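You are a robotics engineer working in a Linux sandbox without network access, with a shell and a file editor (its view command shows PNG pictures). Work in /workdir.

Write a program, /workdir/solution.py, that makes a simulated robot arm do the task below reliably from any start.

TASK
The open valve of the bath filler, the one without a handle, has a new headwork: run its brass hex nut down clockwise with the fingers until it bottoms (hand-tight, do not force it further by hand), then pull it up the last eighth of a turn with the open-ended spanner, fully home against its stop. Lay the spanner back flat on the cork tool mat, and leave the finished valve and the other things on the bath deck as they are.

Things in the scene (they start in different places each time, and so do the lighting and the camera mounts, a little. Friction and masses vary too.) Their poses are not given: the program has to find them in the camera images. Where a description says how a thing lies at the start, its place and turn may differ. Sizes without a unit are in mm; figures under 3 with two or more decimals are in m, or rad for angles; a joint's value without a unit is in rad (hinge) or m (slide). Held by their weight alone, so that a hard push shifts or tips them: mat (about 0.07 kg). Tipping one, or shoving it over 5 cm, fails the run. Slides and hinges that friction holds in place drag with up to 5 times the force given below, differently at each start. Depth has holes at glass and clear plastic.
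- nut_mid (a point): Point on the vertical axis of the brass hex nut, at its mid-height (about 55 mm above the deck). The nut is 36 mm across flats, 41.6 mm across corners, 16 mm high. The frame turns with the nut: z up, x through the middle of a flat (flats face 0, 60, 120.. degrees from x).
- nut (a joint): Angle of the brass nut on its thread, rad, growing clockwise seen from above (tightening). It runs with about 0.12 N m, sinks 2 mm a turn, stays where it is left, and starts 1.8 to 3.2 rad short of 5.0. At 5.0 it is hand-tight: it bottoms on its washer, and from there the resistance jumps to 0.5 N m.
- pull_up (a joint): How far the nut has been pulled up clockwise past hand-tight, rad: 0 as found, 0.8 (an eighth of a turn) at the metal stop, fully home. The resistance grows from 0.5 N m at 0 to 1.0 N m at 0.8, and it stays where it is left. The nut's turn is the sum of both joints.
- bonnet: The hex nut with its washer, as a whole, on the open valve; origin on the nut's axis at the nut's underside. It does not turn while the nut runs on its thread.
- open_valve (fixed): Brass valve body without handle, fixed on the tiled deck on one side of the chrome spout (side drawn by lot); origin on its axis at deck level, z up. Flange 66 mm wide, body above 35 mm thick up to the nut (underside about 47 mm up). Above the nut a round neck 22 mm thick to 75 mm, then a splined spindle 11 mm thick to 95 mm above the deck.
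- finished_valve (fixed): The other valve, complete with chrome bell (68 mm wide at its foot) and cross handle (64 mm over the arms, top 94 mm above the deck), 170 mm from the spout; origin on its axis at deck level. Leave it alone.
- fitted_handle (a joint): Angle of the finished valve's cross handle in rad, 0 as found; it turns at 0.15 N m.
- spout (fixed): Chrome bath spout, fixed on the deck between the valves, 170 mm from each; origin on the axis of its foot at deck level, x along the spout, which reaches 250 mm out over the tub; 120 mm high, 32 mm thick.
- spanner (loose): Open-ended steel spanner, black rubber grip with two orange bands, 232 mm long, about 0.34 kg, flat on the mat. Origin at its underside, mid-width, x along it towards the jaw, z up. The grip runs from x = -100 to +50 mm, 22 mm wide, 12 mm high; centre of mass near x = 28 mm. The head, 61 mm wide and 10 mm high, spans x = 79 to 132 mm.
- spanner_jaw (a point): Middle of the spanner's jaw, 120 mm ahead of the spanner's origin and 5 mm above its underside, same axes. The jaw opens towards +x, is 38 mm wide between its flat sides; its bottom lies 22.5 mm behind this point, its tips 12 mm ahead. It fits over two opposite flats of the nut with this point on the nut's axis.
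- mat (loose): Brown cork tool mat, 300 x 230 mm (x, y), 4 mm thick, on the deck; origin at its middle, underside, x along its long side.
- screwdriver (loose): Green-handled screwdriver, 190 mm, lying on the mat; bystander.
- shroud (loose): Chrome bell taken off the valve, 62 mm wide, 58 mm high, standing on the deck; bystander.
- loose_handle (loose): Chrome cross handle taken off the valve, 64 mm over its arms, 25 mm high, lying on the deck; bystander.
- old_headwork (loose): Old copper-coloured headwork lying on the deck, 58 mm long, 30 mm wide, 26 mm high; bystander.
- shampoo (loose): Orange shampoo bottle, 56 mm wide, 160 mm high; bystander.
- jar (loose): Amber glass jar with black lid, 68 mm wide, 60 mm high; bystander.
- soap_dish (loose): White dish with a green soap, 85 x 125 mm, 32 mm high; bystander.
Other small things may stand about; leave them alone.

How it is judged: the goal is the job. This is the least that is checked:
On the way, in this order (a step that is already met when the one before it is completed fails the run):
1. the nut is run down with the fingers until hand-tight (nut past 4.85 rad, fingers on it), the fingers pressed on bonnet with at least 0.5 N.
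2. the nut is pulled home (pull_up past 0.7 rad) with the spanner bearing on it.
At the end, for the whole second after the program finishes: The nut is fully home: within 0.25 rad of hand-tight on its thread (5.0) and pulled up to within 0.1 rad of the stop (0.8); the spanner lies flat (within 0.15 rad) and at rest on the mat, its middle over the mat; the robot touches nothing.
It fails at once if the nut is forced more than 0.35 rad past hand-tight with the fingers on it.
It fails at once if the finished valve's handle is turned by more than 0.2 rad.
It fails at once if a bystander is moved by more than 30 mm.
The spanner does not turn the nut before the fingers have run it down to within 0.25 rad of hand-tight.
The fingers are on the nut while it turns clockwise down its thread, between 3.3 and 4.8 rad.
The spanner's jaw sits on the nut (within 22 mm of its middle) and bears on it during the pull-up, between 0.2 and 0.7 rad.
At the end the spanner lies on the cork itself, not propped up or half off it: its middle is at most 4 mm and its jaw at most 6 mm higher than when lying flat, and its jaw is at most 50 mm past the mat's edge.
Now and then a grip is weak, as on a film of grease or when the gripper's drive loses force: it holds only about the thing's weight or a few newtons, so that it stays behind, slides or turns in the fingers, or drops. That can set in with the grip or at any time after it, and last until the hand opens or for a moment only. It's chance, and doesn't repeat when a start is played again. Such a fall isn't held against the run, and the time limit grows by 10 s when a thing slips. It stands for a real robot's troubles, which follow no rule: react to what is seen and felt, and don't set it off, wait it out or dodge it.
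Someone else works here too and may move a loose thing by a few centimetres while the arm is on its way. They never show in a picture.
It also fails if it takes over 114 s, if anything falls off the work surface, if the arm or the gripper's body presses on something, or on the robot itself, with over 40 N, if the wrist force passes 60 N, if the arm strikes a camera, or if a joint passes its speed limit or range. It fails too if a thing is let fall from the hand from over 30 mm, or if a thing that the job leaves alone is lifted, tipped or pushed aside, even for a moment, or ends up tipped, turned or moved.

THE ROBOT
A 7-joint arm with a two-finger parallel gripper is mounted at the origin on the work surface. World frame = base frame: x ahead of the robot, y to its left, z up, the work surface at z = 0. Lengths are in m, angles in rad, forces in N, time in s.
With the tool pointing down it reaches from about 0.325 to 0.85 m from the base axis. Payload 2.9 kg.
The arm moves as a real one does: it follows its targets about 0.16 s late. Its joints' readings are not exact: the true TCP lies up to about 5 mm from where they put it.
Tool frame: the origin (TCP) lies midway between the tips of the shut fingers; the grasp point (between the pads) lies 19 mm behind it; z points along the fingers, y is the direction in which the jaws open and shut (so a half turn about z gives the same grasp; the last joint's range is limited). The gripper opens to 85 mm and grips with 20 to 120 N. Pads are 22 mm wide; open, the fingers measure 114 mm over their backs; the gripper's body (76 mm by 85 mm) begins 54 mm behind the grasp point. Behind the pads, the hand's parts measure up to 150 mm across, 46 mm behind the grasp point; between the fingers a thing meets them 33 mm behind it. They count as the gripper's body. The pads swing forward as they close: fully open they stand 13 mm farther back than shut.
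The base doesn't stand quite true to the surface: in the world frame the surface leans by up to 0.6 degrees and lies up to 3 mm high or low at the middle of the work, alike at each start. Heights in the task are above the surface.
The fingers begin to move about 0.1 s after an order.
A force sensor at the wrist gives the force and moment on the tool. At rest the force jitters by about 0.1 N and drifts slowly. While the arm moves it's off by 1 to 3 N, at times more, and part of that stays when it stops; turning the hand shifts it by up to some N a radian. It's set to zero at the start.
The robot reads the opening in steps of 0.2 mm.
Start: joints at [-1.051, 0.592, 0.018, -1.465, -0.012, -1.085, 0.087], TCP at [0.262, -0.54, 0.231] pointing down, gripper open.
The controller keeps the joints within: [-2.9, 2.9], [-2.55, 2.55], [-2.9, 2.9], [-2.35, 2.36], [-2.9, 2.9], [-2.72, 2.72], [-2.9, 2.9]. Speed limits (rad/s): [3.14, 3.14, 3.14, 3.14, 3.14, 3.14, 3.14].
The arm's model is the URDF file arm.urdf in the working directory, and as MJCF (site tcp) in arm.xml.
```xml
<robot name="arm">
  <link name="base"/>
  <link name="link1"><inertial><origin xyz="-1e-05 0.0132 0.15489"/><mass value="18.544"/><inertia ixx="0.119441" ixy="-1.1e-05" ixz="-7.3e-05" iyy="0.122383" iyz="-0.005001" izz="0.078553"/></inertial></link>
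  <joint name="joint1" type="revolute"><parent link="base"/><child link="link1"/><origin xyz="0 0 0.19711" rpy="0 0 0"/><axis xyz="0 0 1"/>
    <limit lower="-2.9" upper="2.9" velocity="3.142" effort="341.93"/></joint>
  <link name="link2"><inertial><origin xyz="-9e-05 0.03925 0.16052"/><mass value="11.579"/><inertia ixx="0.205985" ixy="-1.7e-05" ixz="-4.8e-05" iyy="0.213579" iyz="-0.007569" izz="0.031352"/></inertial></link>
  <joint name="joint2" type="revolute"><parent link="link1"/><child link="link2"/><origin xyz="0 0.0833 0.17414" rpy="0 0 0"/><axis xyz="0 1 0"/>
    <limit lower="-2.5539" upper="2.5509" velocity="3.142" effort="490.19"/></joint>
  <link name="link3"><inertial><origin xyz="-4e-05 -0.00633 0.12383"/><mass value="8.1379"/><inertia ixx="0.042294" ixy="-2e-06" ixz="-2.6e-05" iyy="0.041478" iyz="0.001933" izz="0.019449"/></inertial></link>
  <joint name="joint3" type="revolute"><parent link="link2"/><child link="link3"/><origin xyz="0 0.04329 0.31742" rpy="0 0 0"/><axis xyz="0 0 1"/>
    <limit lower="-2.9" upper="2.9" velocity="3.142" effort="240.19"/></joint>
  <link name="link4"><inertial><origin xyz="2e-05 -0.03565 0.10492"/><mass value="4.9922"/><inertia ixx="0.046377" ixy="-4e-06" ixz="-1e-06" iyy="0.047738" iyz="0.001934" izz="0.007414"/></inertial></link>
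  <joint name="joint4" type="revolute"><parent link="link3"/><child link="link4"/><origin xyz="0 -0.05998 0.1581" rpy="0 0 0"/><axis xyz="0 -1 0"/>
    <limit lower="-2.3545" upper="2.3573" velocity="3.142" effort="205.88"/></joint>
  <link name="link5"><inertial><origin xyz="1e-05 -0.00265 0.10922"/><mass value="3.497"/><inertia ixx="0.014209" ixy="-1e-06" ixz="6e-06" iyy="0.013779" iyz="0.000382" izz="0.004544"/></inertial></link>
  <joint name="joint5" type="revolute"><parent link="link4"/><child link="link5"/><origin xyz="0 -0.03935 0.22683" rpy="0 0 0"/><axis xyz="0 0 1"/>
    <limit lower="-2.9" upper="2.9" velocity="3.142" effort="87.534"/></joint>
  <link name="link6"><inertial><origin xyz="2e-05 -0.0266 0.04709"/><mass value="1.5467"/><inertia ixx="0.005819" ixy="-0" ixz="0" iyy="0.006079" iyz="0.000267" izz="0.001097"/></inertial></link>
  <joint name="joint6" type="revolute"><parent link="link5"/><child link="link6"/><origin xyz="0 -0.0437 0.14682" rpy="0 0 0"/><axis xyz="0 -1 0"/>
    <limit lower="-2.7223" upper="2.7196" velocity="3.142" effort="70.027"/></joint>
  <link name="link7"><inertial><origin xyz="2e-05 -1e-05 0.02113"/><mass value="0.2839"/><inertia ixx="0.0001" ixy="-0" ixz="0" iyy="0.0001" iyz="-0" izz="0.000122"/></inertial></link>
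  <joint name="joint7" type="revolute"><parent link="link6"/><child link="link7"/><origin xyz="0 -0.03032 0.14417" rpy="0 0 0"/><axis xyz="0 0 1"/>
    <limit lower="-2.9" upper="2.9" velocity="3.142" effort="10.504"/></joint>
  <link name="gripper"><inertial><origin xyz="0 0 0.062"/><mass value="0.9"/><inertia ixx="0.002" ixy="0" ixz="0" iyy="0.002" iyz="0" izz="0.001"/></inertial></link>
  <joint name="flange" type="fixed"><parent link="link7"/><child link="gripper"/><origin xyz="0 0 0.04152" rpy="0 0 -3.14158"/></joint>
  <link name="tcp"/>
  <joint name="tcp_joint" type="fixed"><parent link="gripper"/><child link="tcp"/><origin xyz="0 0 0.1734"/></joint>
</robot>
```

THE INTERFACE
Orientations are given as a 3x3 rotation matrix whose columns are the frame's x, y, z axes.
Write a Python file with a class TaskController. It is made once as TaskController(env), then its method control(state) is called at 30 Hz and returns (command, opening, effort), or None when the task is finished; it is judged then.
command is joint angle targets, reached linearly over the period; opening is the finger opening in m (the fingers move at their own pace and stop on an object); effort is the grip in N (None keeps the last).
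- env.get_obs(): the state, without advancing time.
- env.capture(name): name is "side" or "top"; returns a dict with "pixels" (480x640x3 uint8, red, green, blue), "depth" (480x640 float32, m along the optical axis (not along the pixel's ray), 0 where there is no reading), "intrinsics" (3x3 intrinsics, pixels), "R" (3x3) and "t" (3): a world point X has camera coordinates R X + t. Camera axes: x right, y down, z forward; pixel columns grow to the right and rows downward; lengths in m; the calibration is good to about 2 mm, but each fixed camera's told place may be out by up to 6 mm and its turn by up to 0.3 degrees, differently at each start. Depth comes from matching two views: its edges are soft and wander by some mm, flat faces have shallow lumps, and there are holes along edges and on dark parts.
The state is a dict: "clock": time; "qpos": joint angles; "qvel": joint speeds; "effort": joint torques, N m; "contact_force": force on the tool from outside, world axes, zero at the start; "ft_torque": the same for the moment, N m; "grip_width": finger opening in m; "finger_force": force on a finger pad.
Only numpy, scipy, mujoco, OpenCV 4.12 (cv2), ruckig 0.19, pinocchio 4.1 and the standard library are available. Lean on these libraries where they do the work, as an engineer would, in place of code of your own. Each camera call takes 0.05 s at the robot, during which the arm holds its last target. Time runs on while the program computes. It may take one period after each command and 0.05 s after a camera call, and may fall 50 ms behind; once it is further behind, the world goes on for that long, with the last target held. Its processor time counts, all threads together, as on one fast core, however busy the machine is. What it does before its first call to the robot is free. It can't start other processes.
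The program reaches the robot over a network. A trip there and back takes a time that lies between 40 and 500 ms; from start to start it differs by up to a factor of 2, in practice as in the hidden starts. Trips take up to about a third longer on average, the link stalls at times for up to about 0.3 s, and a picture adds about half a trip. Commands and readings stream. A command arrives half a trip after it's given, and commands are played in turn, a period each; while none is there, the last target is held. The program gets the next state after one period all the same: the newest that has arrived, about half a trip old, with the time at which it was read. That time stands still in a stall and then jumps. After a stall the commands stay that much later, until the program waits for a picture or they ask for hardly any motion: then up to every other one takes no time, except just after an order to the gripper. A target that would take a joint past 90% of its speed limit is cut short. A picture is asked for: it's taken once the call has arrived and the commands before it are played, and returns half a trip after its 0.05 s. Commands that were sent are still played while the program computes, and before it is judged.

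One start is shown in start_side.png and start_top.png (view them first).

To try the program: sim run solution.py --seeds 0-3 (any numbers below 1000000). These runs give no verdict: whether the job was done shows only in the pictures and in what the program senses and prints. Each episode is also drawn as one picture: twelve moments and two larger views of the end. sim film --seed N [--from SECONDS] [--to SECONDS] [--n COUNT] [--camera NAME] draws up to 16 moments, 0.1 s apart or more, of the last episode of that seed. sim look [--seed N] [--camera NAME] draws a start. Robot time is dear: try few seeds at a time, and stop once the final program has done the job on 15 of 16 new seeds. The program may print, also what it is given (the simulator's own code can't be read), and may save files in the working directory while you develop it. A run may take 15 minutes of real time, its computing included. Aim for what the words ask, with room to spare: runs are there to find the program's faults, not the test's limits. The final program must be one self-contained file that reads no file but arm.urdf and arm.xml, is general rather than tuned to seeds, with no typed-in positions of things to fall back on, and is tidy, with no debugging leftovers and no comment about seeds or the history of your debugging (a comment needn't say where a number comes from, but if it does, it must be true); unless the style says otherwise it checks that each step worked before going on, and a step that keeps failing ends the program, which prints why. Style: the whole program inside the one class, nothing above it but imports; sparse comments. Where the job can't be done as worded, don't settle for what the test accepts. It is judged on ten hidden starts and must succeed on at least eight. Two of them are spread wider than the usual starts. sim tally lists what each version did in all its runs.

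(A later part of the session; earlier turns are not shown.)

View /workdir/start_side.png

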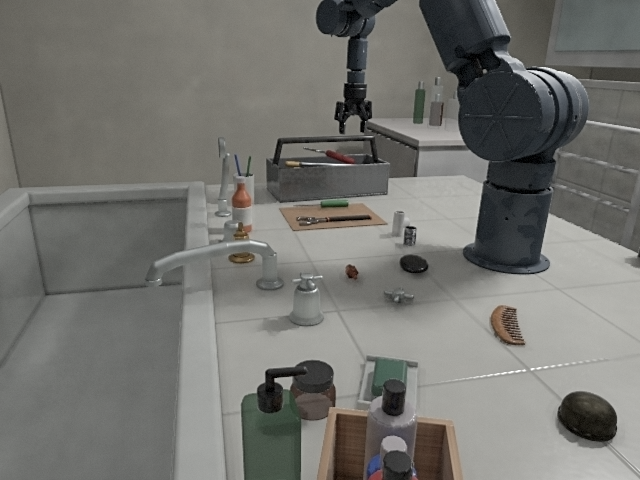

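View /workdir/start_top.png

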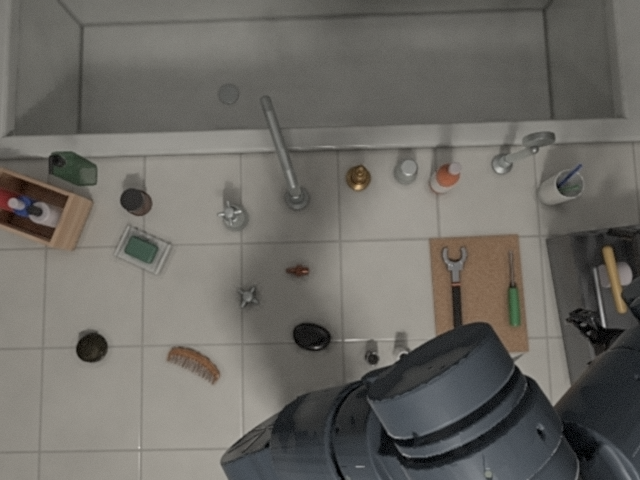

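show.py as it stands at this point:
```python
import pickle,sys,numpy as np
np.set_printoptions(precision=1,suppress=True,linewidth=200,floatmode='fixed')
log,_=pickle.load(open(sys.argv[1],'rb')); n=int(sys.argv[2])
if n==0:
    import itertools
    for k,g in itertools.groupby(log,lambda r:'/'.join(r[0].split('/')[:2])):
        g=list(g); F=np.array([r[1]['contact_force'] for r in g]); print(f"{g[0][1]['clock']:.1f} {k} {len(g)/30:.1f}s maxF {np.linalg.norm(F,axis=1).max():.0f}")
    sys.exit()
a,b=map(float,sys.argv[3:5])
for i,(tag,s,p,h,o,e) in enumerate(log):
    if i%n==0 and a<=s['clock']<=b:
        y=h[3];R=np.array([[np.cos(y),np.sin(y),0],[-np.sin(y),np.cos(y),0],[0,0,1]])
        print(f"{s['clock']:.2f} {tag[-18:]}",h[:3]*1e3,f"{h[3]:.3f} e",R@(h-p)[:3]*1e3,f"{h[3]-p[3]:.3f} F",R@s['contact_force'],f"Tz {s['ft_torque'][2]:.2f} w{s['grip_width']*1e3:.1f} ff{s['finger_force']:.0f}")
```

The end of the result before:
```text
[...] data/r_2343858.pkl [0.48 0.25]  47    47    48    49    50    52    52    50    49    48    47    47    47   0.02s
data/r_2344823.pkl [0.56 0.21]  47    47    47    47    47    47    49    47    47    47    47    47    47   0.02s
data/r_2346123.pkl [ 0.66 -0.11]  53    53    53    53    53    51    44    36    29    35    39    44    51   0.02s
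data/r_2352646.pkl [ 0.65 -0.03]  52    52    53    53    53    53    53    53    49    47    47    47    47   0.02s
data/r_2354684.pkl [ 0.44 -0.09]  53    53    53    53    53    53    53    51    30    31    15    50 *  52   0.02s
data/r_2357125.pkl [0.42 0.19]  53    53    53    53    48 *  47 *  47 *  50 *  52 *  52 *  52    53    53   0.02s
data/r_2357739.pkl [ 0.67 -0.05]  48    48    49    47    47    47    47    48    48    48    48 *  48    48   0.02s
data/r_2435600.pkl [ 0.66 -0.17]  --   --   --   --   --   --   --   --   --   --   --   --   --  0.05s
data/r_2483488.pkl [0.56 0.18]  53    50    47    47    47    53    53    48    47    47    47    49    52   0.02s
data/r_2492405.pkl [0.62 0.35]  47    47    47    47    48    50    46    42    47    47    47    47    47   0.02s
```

```bash
cd /workdir && sed "s#for f in sorted.*#for f in ['data/r_2551428.pkl']:#" mc.py > mc1.py; python3 mc1.py
cat > two.py <<'E'

_Dev = TaskController
class TaskController(_Dev):
    def strokes(self, flat, angle, *t):
        if angle < 0.62: yield from super().strokes(flat, angle, *t)
E
cat solution.py tail.py two.py > ex.py; sim run ex.py --seeds 210,202
```

```text
data/r_2551428.pkl [ 0.66 -0.15]  47    47    47    40    30    21    14    20    27    34    41    47    47   0.02s
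seed 210: ran (76.83 s, 0.47 s of it while the program computed)
  peaks (forces smoothed over 0.04 s; joint_speed as a share of its limit): {'wrist_N': 33.18, 'joint_speed': 0.65}
  printed:
    [  1.4 s] spanner [ 0.379  -0.2392  0.0199]
    [ 21.1 s] hand-tight after 2.00 rad
    [ 21.6 s] shift [ 0.4 11.2  0. ] deck 4.3
    [ 26.7 s] shift [ 0.  0. -5.] deck -0.7
    [ 27.1 s] ways [([-0.25, -2.5], 0.03), ([2.89, -2.5], 0.045), ([-2.35, -2.5], 0.037), ([-0.25, -2.55], 0.027)] -> 2.89 part 0.15 flip 3 awkward False lever 0.092
    [ 30.6 s] moved False
    [ 43.7 s] jaw on the nut, 90 mm from the hand
    [ 46.2 s] no room to swing on: taking a fresh bite after 0.15 rad
    [ 55.8 s] jaw on the nut, 90 mm from the hand
    [ 59.7 s] at the stop with 1.3 N m, +0.09 rad from where it was expected
    [ 73.6 s] spanner [ 0.4319 -0.1977  3.1293]
    [ 73.6 s] seen turn past tight 0.78 believed 0.80 margin 0.034
    [ 73.6 s] CHANGED [([0.64, -0.35], 16), ([0.07, -0.78], 21)] mat moved 0
    [ 73.6 s] done: the nut is home and the spanner lies on the mat
    data/r_2578797.pkl
seed 202: ran (75.41 s, 0.47 s of it while the program computed)
  peaks (forces smoothed over 0.04 s; joint_speed as a share of its limit): {'wrist_N': 24.17, 'joint_speed': 0.61}
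  printed:
    [  1.2 s] spanner [ 0.4054 -0.2283 -0.0384]
    [ 21.6 s] hand-tight after 2.71 rad
    [ 22.0 s] shift [-2.6  1.6  0. ] deck 4.3
    [ 27.0 s] shift [ 0.   0.  -4.9] deck -0.6
    [ 27.4 s] ways [([-0.19, 0.71], 0.045), ([-0.19, -2.43], 0.025), ([0.86, 0.71], 0.049), ([0.86, -2.43], 0.025)] -> 0.86 part 0.45 flip 0 awkward False lever 0.092
    [ 30.2 s] moved False
    [ 41.5 s] jaw on the nut, 91 mm from the hand
    [ 44.2 s] no room to swing on: taking a fresh bite after 0.45 rad
    [ 51.3 s] a tip of the jaw caught on the nut; moving left
    [ 56.3 s] jaw on the nut, 91 mm from the hand
    [ 58.7 s] at the stop with 1.3 N m, -0.00 rad from where it was expected
    [ 72.5 s] spanner [ 0.3992 -0.2777 -0.0278]
    [ 72.5 s] seen turn past tight 0.79 believed 0.80 margin 0.032
    [ 72.5 s] CHANGED [] mat moved 0
    [ 72.5 s] done: the nut is home and the spanner lies on the mat
    data/r_2578484.pkl
seed 202 drawn, picture: /workdir/pics/film_56_202.png
seed 210 drawn, picture: /workdir/pics/film_56_210.png
2 run
```

```bash
cd /workdir && cat ba.py; python3 ba.py data/r_2578797.pkl data/r_2578484.pkl; python3 show.py data/r_2578797.pkl 0 | awk '$5>7'
```

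View /workdir/m.png

```text
import pickle,sys,numpy as np,cv2
rows=[]
for f in sys.argv[1:]:
    log,(sh,_)=pickle.load(open(f,'rb')); a,b=sh[0][1]['pixels'][110:400,80:560,::-1],sh[-1][1]['pixels'][110:400,80:560,::-1]
    d=np.clip(abs(cv2.GaussianBlur(a,(0,0),1).astype(int)-cv2.GaussianBlur(b,(0,0),1))*4,0,255).astype('u1')
    rows.append(np.hstack([a,b,d]))
cv2.imwrite('m.png',np.vstack(rows))
6.5 run_down/clamp_nut 2.7s maxF 37
11.1 run_down/clamp_nut 2.9s maxF 15
14.0 run_down/regrip_nut 2.2s maxF 9
16.2 run_down/turn_nut 4.5s maxF 24
20.8 run_down/settle 0.4s maxF 23
21.1 run_down/release 0.4s maxF 23
26.7 gauge_height/move 0.4s maxF 11
27.1 pick_up/travel 3.5s maxF 10
33.7 pick_up/wait 0.1s maxF 11
33.8 pick_up/move 0.5s maxF 9
43.7 slide_on/move 0.3s maxF 12
44.0 pull 1.1s maxF 12
45.1 pull/settle 1.0s maxF 10
46.2 slide_off/move 0.6s maxF 11
46.8 slide_off/settle 0.3s maxF 11
48.5 bring_to_nut/travel 2.9s maxF 8
55.8 slide_on/move 0.3s maxF 11
56.2 pull 3.6s maxF 11
59.7 slide_off/move 1.0s maxF 17
60.7 slide_off/settle 1.0s maxF 13
61.7 slide_off/move 1.3s maxF 14
67.0 lay_back/set_down 3.9s maxF 20
```

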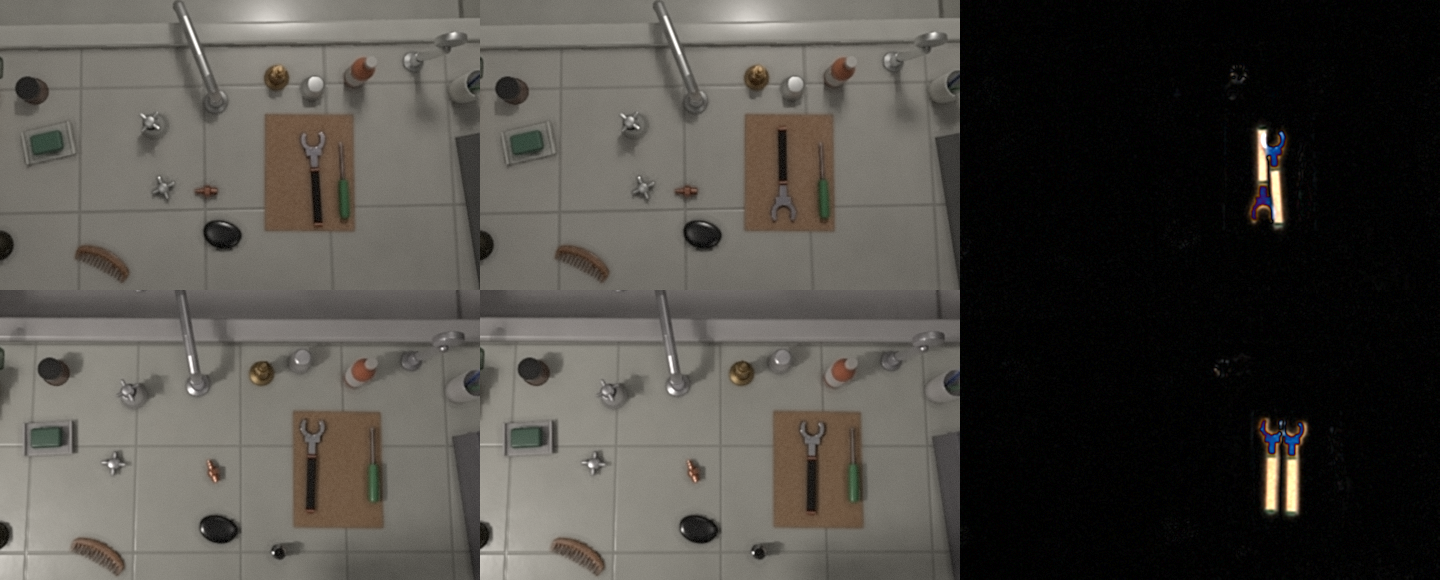

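```bash
cd /workdir && python3 -m pyflakes solution.py 2>/dev/null; md5sum solution.py; sim run solution.py --seeds 100-107
```

```text
37592332b14627a8431e812cb22e5eb3  solution.py
seed 100: ran (67.43 s, 0.42 s of it while the program computed)
  peaks (forces smoothed over 0.04 s; joint_speed as a share of its limit): {'wrist_N': 30.14, 'joint_speed': 0.53}
  printed:
    [ 24.2 s] hand-tight after 2.40 rad
    [ 46.2 s] jaw on the nut, 90 mm from the hand
    [ 50.2 s] at the stop with 1.3 N m, +0.06 rad from where it was expected
    [ 64.7 s] done: the nut is home and the spanner lies on the mat
seed 101: ran (65.58 s, 0.44 s of it while the program computed)
  peaks (forces smoothed over 0.04 s; joint_speed as a share of its limit): {'wrist_N': 29.56, 'joint_speed': 0.63}
  printed:
    [ 24.2 s] hand-tight after 3.17 rad
    [ 44.6 s] jaw on the nut, 90 mm from the hand
    [ 48.5 s] at the stop with 1.3 N m, +0.05 rad from where it was expected
    [ 62.6 s] done: the nut is home and the spanner lies on the mat
seed 102: ran (61.58 s, 0.47 s of it while the program computed)
  peaks (forces smoothed over 0.04 s; joint_speed as a share of its limit): {'wrist_N': 25.55, 'joint_speed': 0.56}
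  printed:
    [ 22.0 s] hand-tight after 2.45 rad
    [ 42.9 s] jaw on the nut, 92 mm from the hand
    [ 46.6 s] at the stop with 1.3 N m, +0.03 rad from where it was expected
    [ 59.1 s] done: the nut is home and the spanner lies on the mat
seed 103: ran (67.42 s, 0.4 s of it while the program computed)
  peaks (forces smoothed over 0.04 s; joint_speed as a share of its limit): {'wrist_N': 29.76, 'joint_speed': 0.53}
  printed:
    [ 22.1 s] hand-tight after 1.88 rad
    [ 44.4 s] jaw on the nut, 91 mm from the hand
    [ 49.1 s] at the stop with 1.3 N m, +0.12 rad from where it was expected
    [ 64.5 s] done: the nut is home and the spanner lies on the mat
seed 104: ran (67.21 s, 0.42 s of it while the program computed)
  peaks (forces smoothed over 0.04 s; joint_speed as a share of its limit): {'wrist_N': 22.76, 'joint_speed': 0.53}
  printed:
    [ 24.6 s] hand-tight after 2.08 rad
    [ 45.8 s] jaw on the nut, 91 mm from the hand
    [ 49.9 s] at the stop with 1.3 N m, +0.08 rad from where it was expected
    [ 64.6 s] done: the nut is home and the spanner lies on the mat
seed 105: ran (69.37 s, 0.4 s of it while the program computed)
  peaks (forces smoothed over 0.04 s; joint_speed as a share of its limit): {'wrist_N': 29.92, 'joint_speed': 0.64}
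  printed:
    [ 27.1 s] hand-tight after 2.87 rad
    [ 48.0 s] jaw on the nut, 91 mm from the hand
    [ 52.5 s] at the stop with 1.4 N m, +0.12 rad from where it was expected
    [ 66.6 s] done: the nut is home and the spanner lies on the mat
seed 106: ran (70.05 s, 0.42 s of it while the program computed)
  peaks (forces smoothed over 0.04 s; joint_speed as a share of its limit): {'wrist_N': 30.02, 'joint_speed': 0.64}
  printed:
    [ 27.0 s] hand-tight after 3.01 rad
    [ 48.8 s] jaw on the nut, 89 mm from the hand
    [ 52.8 s] at the stop with 1.3 N m, +0.07 rad from where it was expected
    [ 67.5 s] done: the nut is home and the spanner lies on the mat
seed 107: ran (86.72 s, 0.64 s of it while the program computed)
  peaks (forces smoothed over 0.04 s; joint_speed as a share of its limit): {'wrist_N': 34.81, 'joint_speed': 0.64}
  printed:
    [ 23.9 s] hand-tight after 3.07 rad
    [ 66.0 s] jaw on the nut, 90 mm from the hand
    [ 70.1 s] at the stop with 1.3 N m, +0.07 rad from where it was expected
    [ 83.8 s] done: the nut is home and the spanner lies on the mat
seed 100 drawn, picture: /workdir/pics/film_64_100.png
seed 101 drawn, picture: /workdir/pics/film_64_101.png
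seed 102 drawn, picture: /workdir/pics/film_64_102.png
seed 103 drawn, picture: /workdir/pics/film_64_103.png
seed 104 drawn, picture: /workdir/pics/film_64_104.png
seed 105 drawn, picture: /workdir/pics/film_64_105.png
seed 106 drawn, picture: /workdir/pics/film_64_106.png
seed 107 drawn, picture: /workdir/pics/film_64_107.png
8 run
```

```bash
cd /workdir && cat > cmp.py <<'E'
import sys,subprocess,glob,cv2,numpy as np,os
rows=[]
for s in sys.argv[1:]:
    a=cv2.imread(subprocess.run(['sim','look','--seed',s,'--camera','top'],capture_output=True,text=True).stdout.split()[-1])
    f=cv2.imread(max(glob.glob(f'pics/film_*_{s}.png'),key=os.path.getmtime))
    b=cv2.resize(f[675:1125,:600],(640,480)); a=cv2.resize(cv2.resize(a,(600,450),interpolation=cv2.INTER_AREA),(640,480))
    a,b=a[110:420,40:600],b[110:420,40:600]
    d=np.clip(abs(cv2.GaussianBlur(a,(0,0),1.2).astype(int)-cv2.GaussianBlur(b,(0,0),1.2))*4,0,255).astype('u1')
    b=b.copy();cv2.putText(b,s,(5,20),0,.7,(0,255,255),2)
    rows.append(cv2.resize(np.hstack([b,d]),None,fx=.85,fy=.85,interpolation=cv2.INTER_AREA))
cv2.imwrite('m.png',np.vstack([np.hstack(rows[i:i+2]) for i in range(0,len(rows),2)]))
E
python3 cmp.py 100 101 102 103 104 105 106 107
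```

View /workdir/m.png

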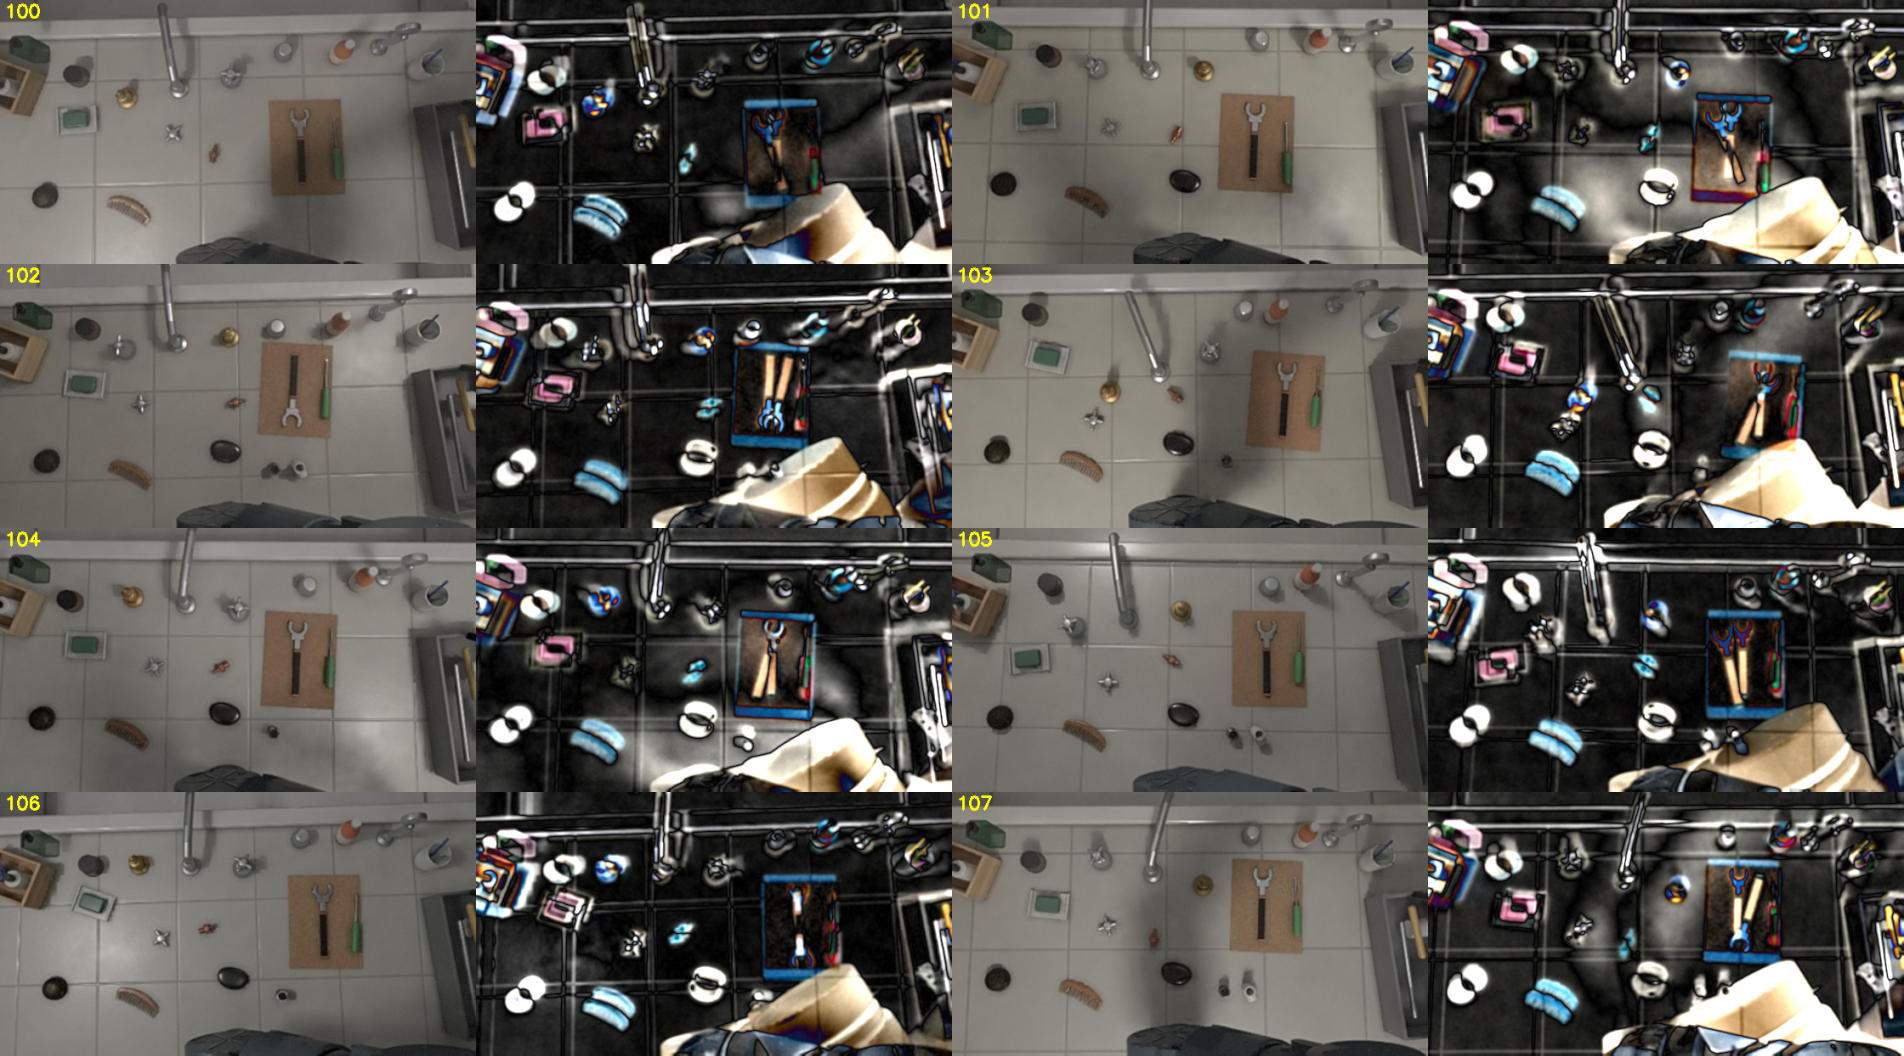

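```bash
cd /workdir && python3 - <<'E'
s=open('cmp.py').read()
s=s.replace("b=cv2.resize(f[675:1125,:600],(640,480));","b=cv2.resize(f[-450:,:600],(640,480));")
s=s.replace("    a,b=a[110","""    g=lambda i:cv2.cvtColor(i,cv2.COLOR_BGR2GRAY);S=cv2.SIFT_create(contrastThreshold=.01);(k,x),(l,y)=S.detectAndCompute(g(a),None),S.detectAndCompute(g(b),None)
    m=cv2.BFMatcher(crossCheck=True).match(x,y);H,_=cv2.findHomography(np.float32([k[i.queryIdx].pt for i in m]),np.float32([l[i.trainIdx].pt for i in m]),cv2.RANSAC,1.5);a=cv2.warpPerspective(a,H,(640,480));print(f.shape,H[:2].round(2).tolist())
    a,b=a[110""")
open('cmp.py','w').write(s)
E
python3 cmp.py 100 101 102 103 104 105 106 107
```

View /workdir/m.png

```bash
cd /workdir && sim run solution.py --seeds 108-115
```

```text
(1125, 1200, 3) [[0.95, -0.0, 18.47], [-0.0, 0.96, 1.71]]
(1125, 1200, 3) [[0.96, 0.0, 17.8], [0.0, 0.96, 1.41]]
(1125, 1200, 3) [[0.95, 0.0, 18.27], [-0.0, 0.96, 1.53]]
(1125, 1200, 3) [[0.96, 0.0, 17.99], [0.0, 0.96, 1.59]]
(1125, 1200, 3) [[0.95, -0.0, 18.17], [-0.0, 0.95, 2.75]]
(1125, 1200, 3) [[0.96, -0.0, 18.2], [0.0, 0.96, 1.53]]
(1125, 1200, 3) [[0.96, 0.0, 17.33], [0.0, 0.96, 1.16]]
(1125, 1200, 3) [[0.95, 0.0, 18.18], [-0.0, 0.96, 1.94]]
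```

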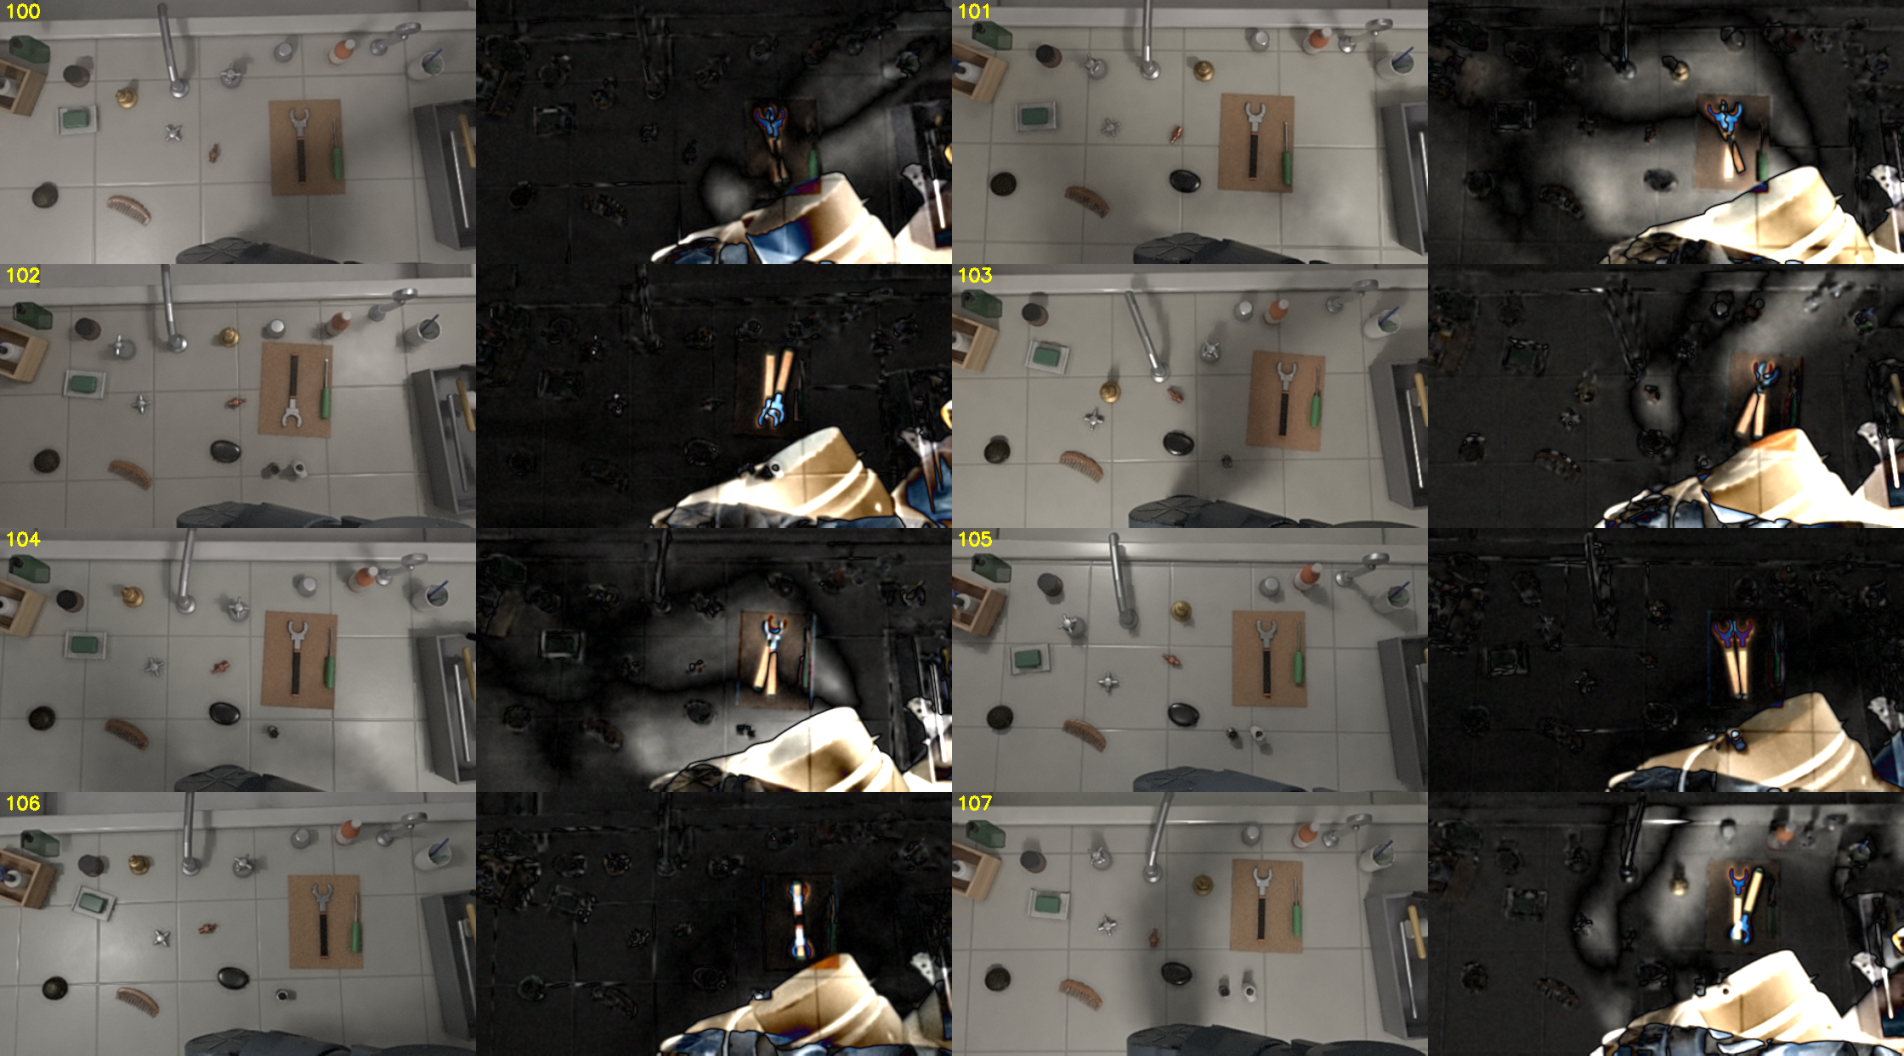

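```text
seed 108: ran (65.93 s, 0.46 s of it while the program computed)
  peaks (forces smoothed over 0.04 s; joint_speed as a share of its limit): {'wrist_N': 21.84, 'joint_speed': 0.63}
  printed:
    [ 24.3 s] hand-tight after 3.05 rad
    [ 45.6 s] jaw on the nut, 91 mm from the hand
    [ 49.5 s] at the stop with 1.3 N m, +0.06 rad from where it was expected
    [ 63.3 s] done: the nut is home and the spanner lies on the mat
seed 109: ran (70.68 s, 0.42 s of it while the program computed)
  peaks (forces smoothed over 0.04 s; joint_speed as a share of its limit): {'wrist_N': 30.4, 'joint_speed': 0.62}
  printed:
    [ 27.1 s] hand-tight after 2.93 rad
    [ 49.2 s] jaw on the nut, 90 mm from the hand
    [ 53.3 s] at the stop with 1.3 N m, +0.07 rad from where it was expected
    [ 68.0 s] done: the nut is home and the spanner lies on the mat
seed 110: ran (65.71 s, 0.44 s of it while the program computed)
  peaks (forces smoothed over 0.04 s; joint_speed as a share of its limit): {'wrist_N': 16.78, 'joint_speed': 0.53}
  printed:
    [ 23.3 s] hand-tight after 2.34 rad
    [ 44.6 s] jaw on the nut, 89 mm from the hand
    [ 48.7 s] at the stop with 1.4 N m, +0.07 rad from where it was expected
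    [ 63.3 s] done: the nut is home and the spanner lies on the mat
seed 111: ran (64.58 s, 0.43 s of it while the program computed)
  peaks (forces smoothed over 0.04 s; joint_speed as a share of its limit): {'wrist_N': 26.69, 'joint_speed': 0.53}
  printed:
    [ 24.6 s] hand-tight after 2.63 rad
    [ 44.9 s] jaw on the nut, 93 mm from the hand
    [ 48.7 s] at the stop with 1.4 N m, +0.01 rad from where it was expected
    [ 62.2 s] done: the nut is home and the spanner lies on the mat
seed 112: ran (60.73 s, 0.38 s of it while the program computed)
  peaks (forces smoothed over 0.04 s; joint_speed as a share of its limit): {'wrist_N': 24.47, 'joint_speed': 0.53}
  printed:
    [ 18.0 s] hand-tight after 2.11 rad
    [ 40.2 s] jaw on the nut, 91 mm from the hand
    [ 44.1 s] at the stop with 1.3 N m, +0.06 rad from where it was expected
    [ 58.4 s] done: the nut is home and the spanner lies on the mat
seed 113: ran (67.23 s, 0.42 s of it while the program computed)
  peaks (forces smoothed over 0.04 s; joint_speed as a share of its limit): {'wrist_N': 22.47, 'joint_speed': 0.63}
  printed:
    [ 25.9 s] hand-tight after 3.00 rad
    [ 47.3 s] jaw on the nut, 89 mm from the hand
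    [ 51.2 s] at the stop with 1.3 N m, +0.04 rad from where it was expected
    [ 64.6 s] done: the nut is home and the spanner lies on the mat
seed 114: ran (68.08 s, 0.42 s of it while the program computed)
  peaks (forces smoothed over 0.04 s; joint_speed as a share of its limit): {'wrist_N': 17.43, 'joint_speed': 0.54}
  printed:
    [ 24.8 s] hand-tight after 3.00 rad
    [ 47.0 s] jaw on the nut, 89 mm from the hand
    [ 51.1 s] at the stop with 1.3 N m, +0.08 rad from where it was expected
    [ 65.6 s] done: the nut is home and the spanner lies on the mat
seed 115: ran (64.26 s, 0.45 s of it while the program computed)
  peaks (forces smoothed over 0.04 s; joint_speed as a share of its limit): {'wrist_N': 17.59, 'joint_speed': 0.63}
  printed:
    [ 23.0 s] hand-tight after 3.03 rad
    [ 43.9 s] jaw on the nut, 91 mm from the hand
    [ 47.6 s] at the stop with 1.4 N m, +0.02 rad from where it was expected
    [ 61.7 s] done: the nut is home and the spanner lies on the mat
seed 108 drawn, picture: /workdir/pics/film_72_108.png
seed 109 drawn, picture: /workdir/pics/film_72_109.png
seed 110 drawn, picture: /workdir/pics/film_72_110.png
seed 111 drawn, picture: /workdir/pics/film_72_111.png
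seed 112 drawn, picture: /workdir/pics/film_72_112.png
seed 113 drawn, picture: /workdir/pics/film_72_113.png
seed 114 drawn, picture: /workdir/pics/film_72_114.png
seed 115 drawn, picture: /workdir/pics/film_72_115.png
8 run
```

```bash
cd /workdir && python3 cmp.py 108 109 110 111 112 113 114 115 >/dev/null; sim tally | tail -30; md5sum solution.py; grep -n '#' solution.py; awk 'length>120' solution.py; wc -l solution.py
```

View /workdir/m.png

View /workdir/pics/film_64_107.png

```text
versions 1-15: 42 runs
version 16, ex.py: 1 runs, on seeds 12; peak wrist force 19 N, highest fall 10 mm, largest shift of a thing to be left alone 7 mm
version 17, ex.py: 1 runs, on seeds 6; peak wrist force 26 N, highest fall 88 mm, largest shift of a thing to be left alone 46 mm
version 18, ex.py: 1 runs, on seeds 7; peak wrist force 32 N, highest fall 0 mm, largest shift of a thing to be left alone 0 mm
version 19, ex.py: 1 runs, on seeds 30; peak wrist force 0 N, highest fall 0 mm, largest shift of a thing to be left alone 0 mm
version 20, ex.py: 1 runs, on seeds 31; peak wrist force 32 N, highest fall 0 mm, largest shift of a thing to be left alone 0 mm
version 21, ex.py: 1 runs, on seeds 30; peak wrist force 19 N, highest fall 0 mm, largest shift of a thing to be left alone 2 mm
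version 22, ex.py: 1 runs, on seeds 204; peak wrist force 33 N, highest fall 0 mm, largest shift of a thing to be left alone 1 mm
version 23, ex.py: 2 runs, on seeds 30,210; peak wrist force 33 N, highest fall 0 mm, largest shift of a thing to be left alone 2 mm
version 24, ex.py: 2 runs, on seeds 30,210; peak wrist force 33 N, highest fall 0 mm, largest shift of a thing to be left alone 2 mm
version 25, ex.py: 1 runs, on seeds 210; peak wrist force 33 N, highest fall 0 mm, largest shift of a thing to be left alone 0 mm
version 26, ex.py: 2 runs, on seeds 202,210; peak wrist force 33 N, highest fall 0 mm, largest shift of a thing to be left alone 0 mm
version 27, solution.py as it stands: 16 runs, on seeds 100-115; peak wrist force 35 N, highest fall 0 mm, largest shift of a thing to be left alone 3 mm
37592332b14627a8431e812cb22e5eb3  solution.py
26:    TAKE_UP, JAW_PLAY = 0.2, 0.24  # rad by which the hand leads the nut: while it turns, and at the stop
66:    # The job
145:    # By hand
256:    # With the spanner
259:        self.opening, self.effort = 0.05, 50.0  # a much harder grip makes the wrist chatter on the nut
388:            # Between the tips and the bottom, a nut that stands askew rubs until it is pushed square.
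407:            # The tip that is caught shows in the moment about the nut's axis. Leaning on it would turn the nut.
509:    # Motion and touch
593:    # Kinematics
647:    # Vision
824 solution.py
```

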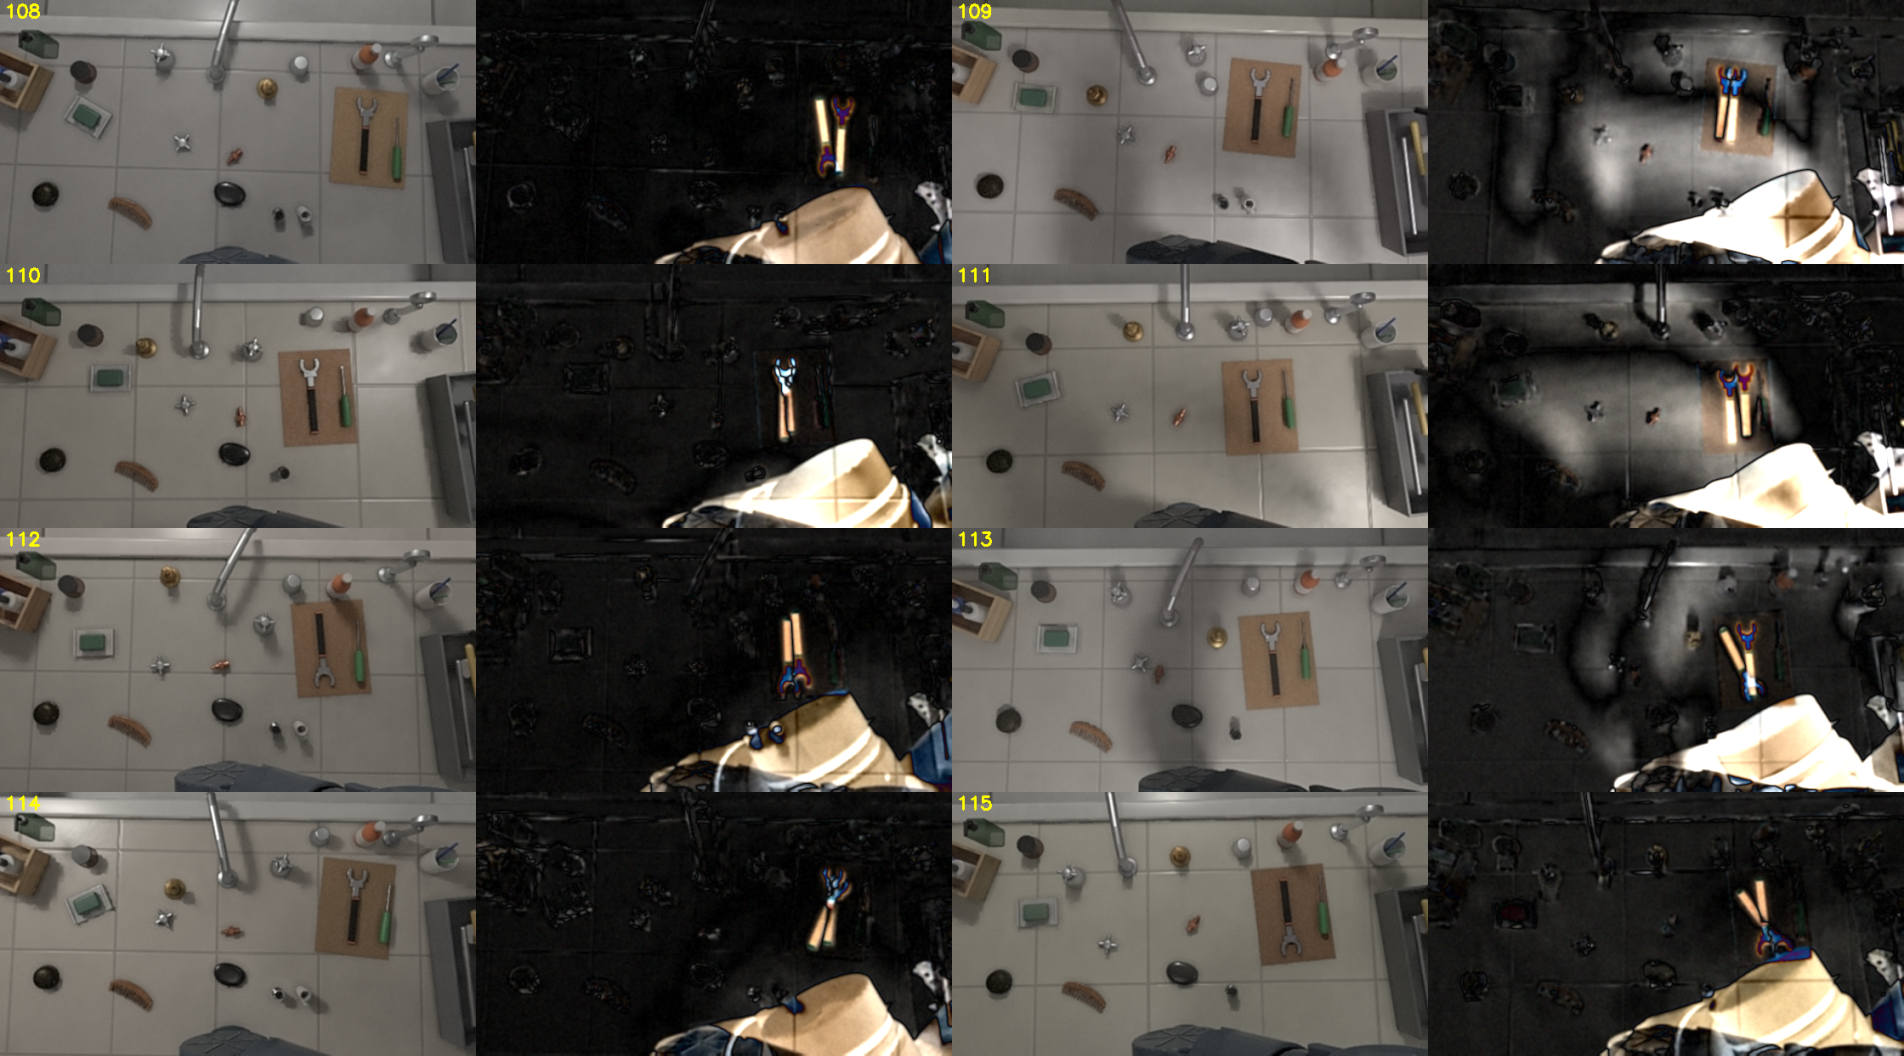

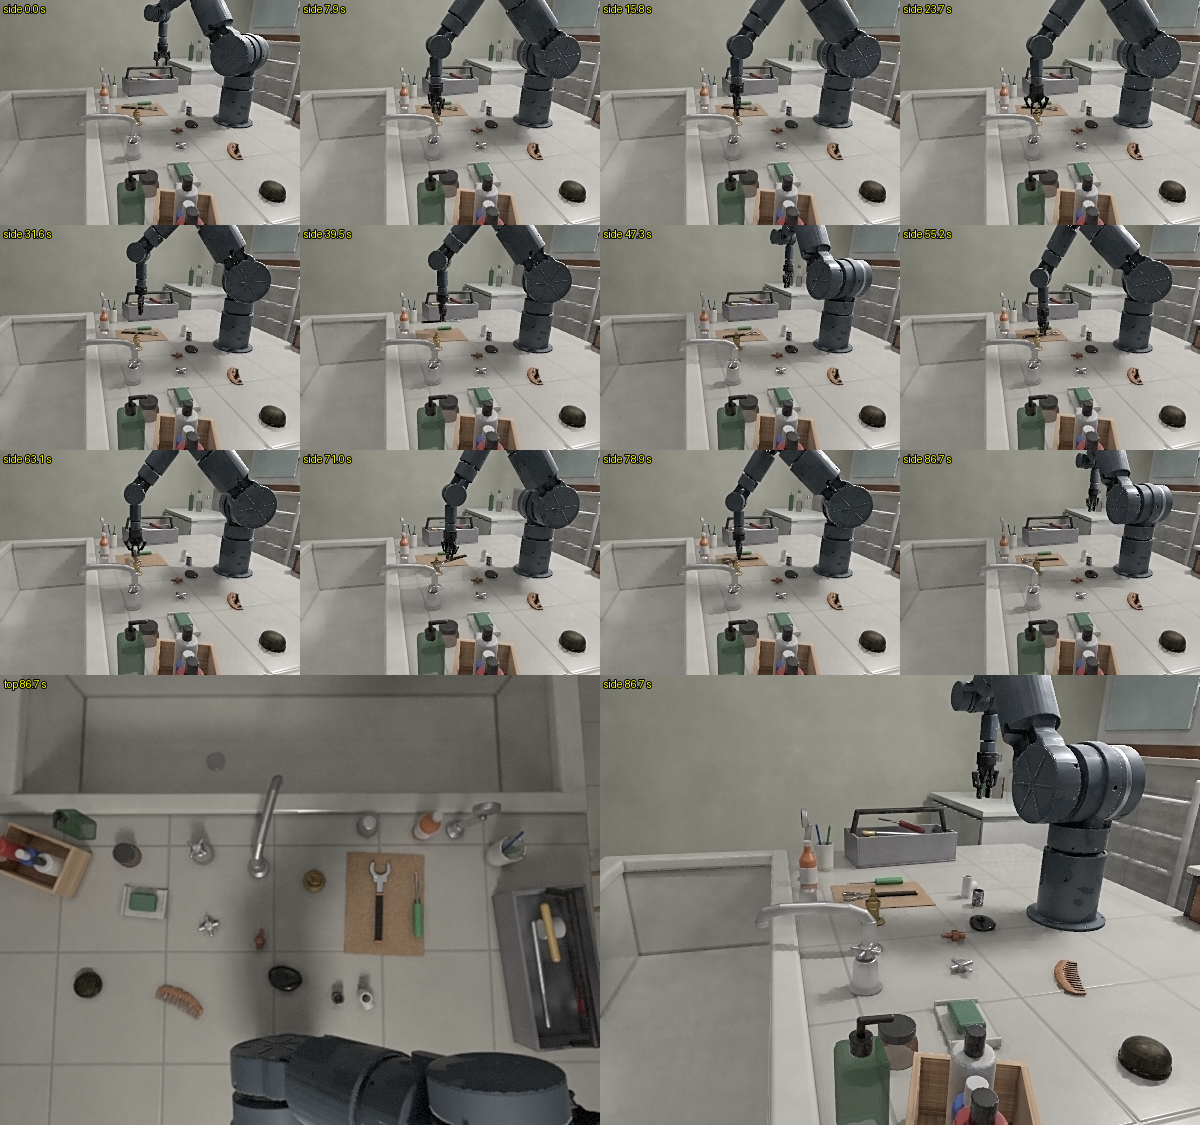

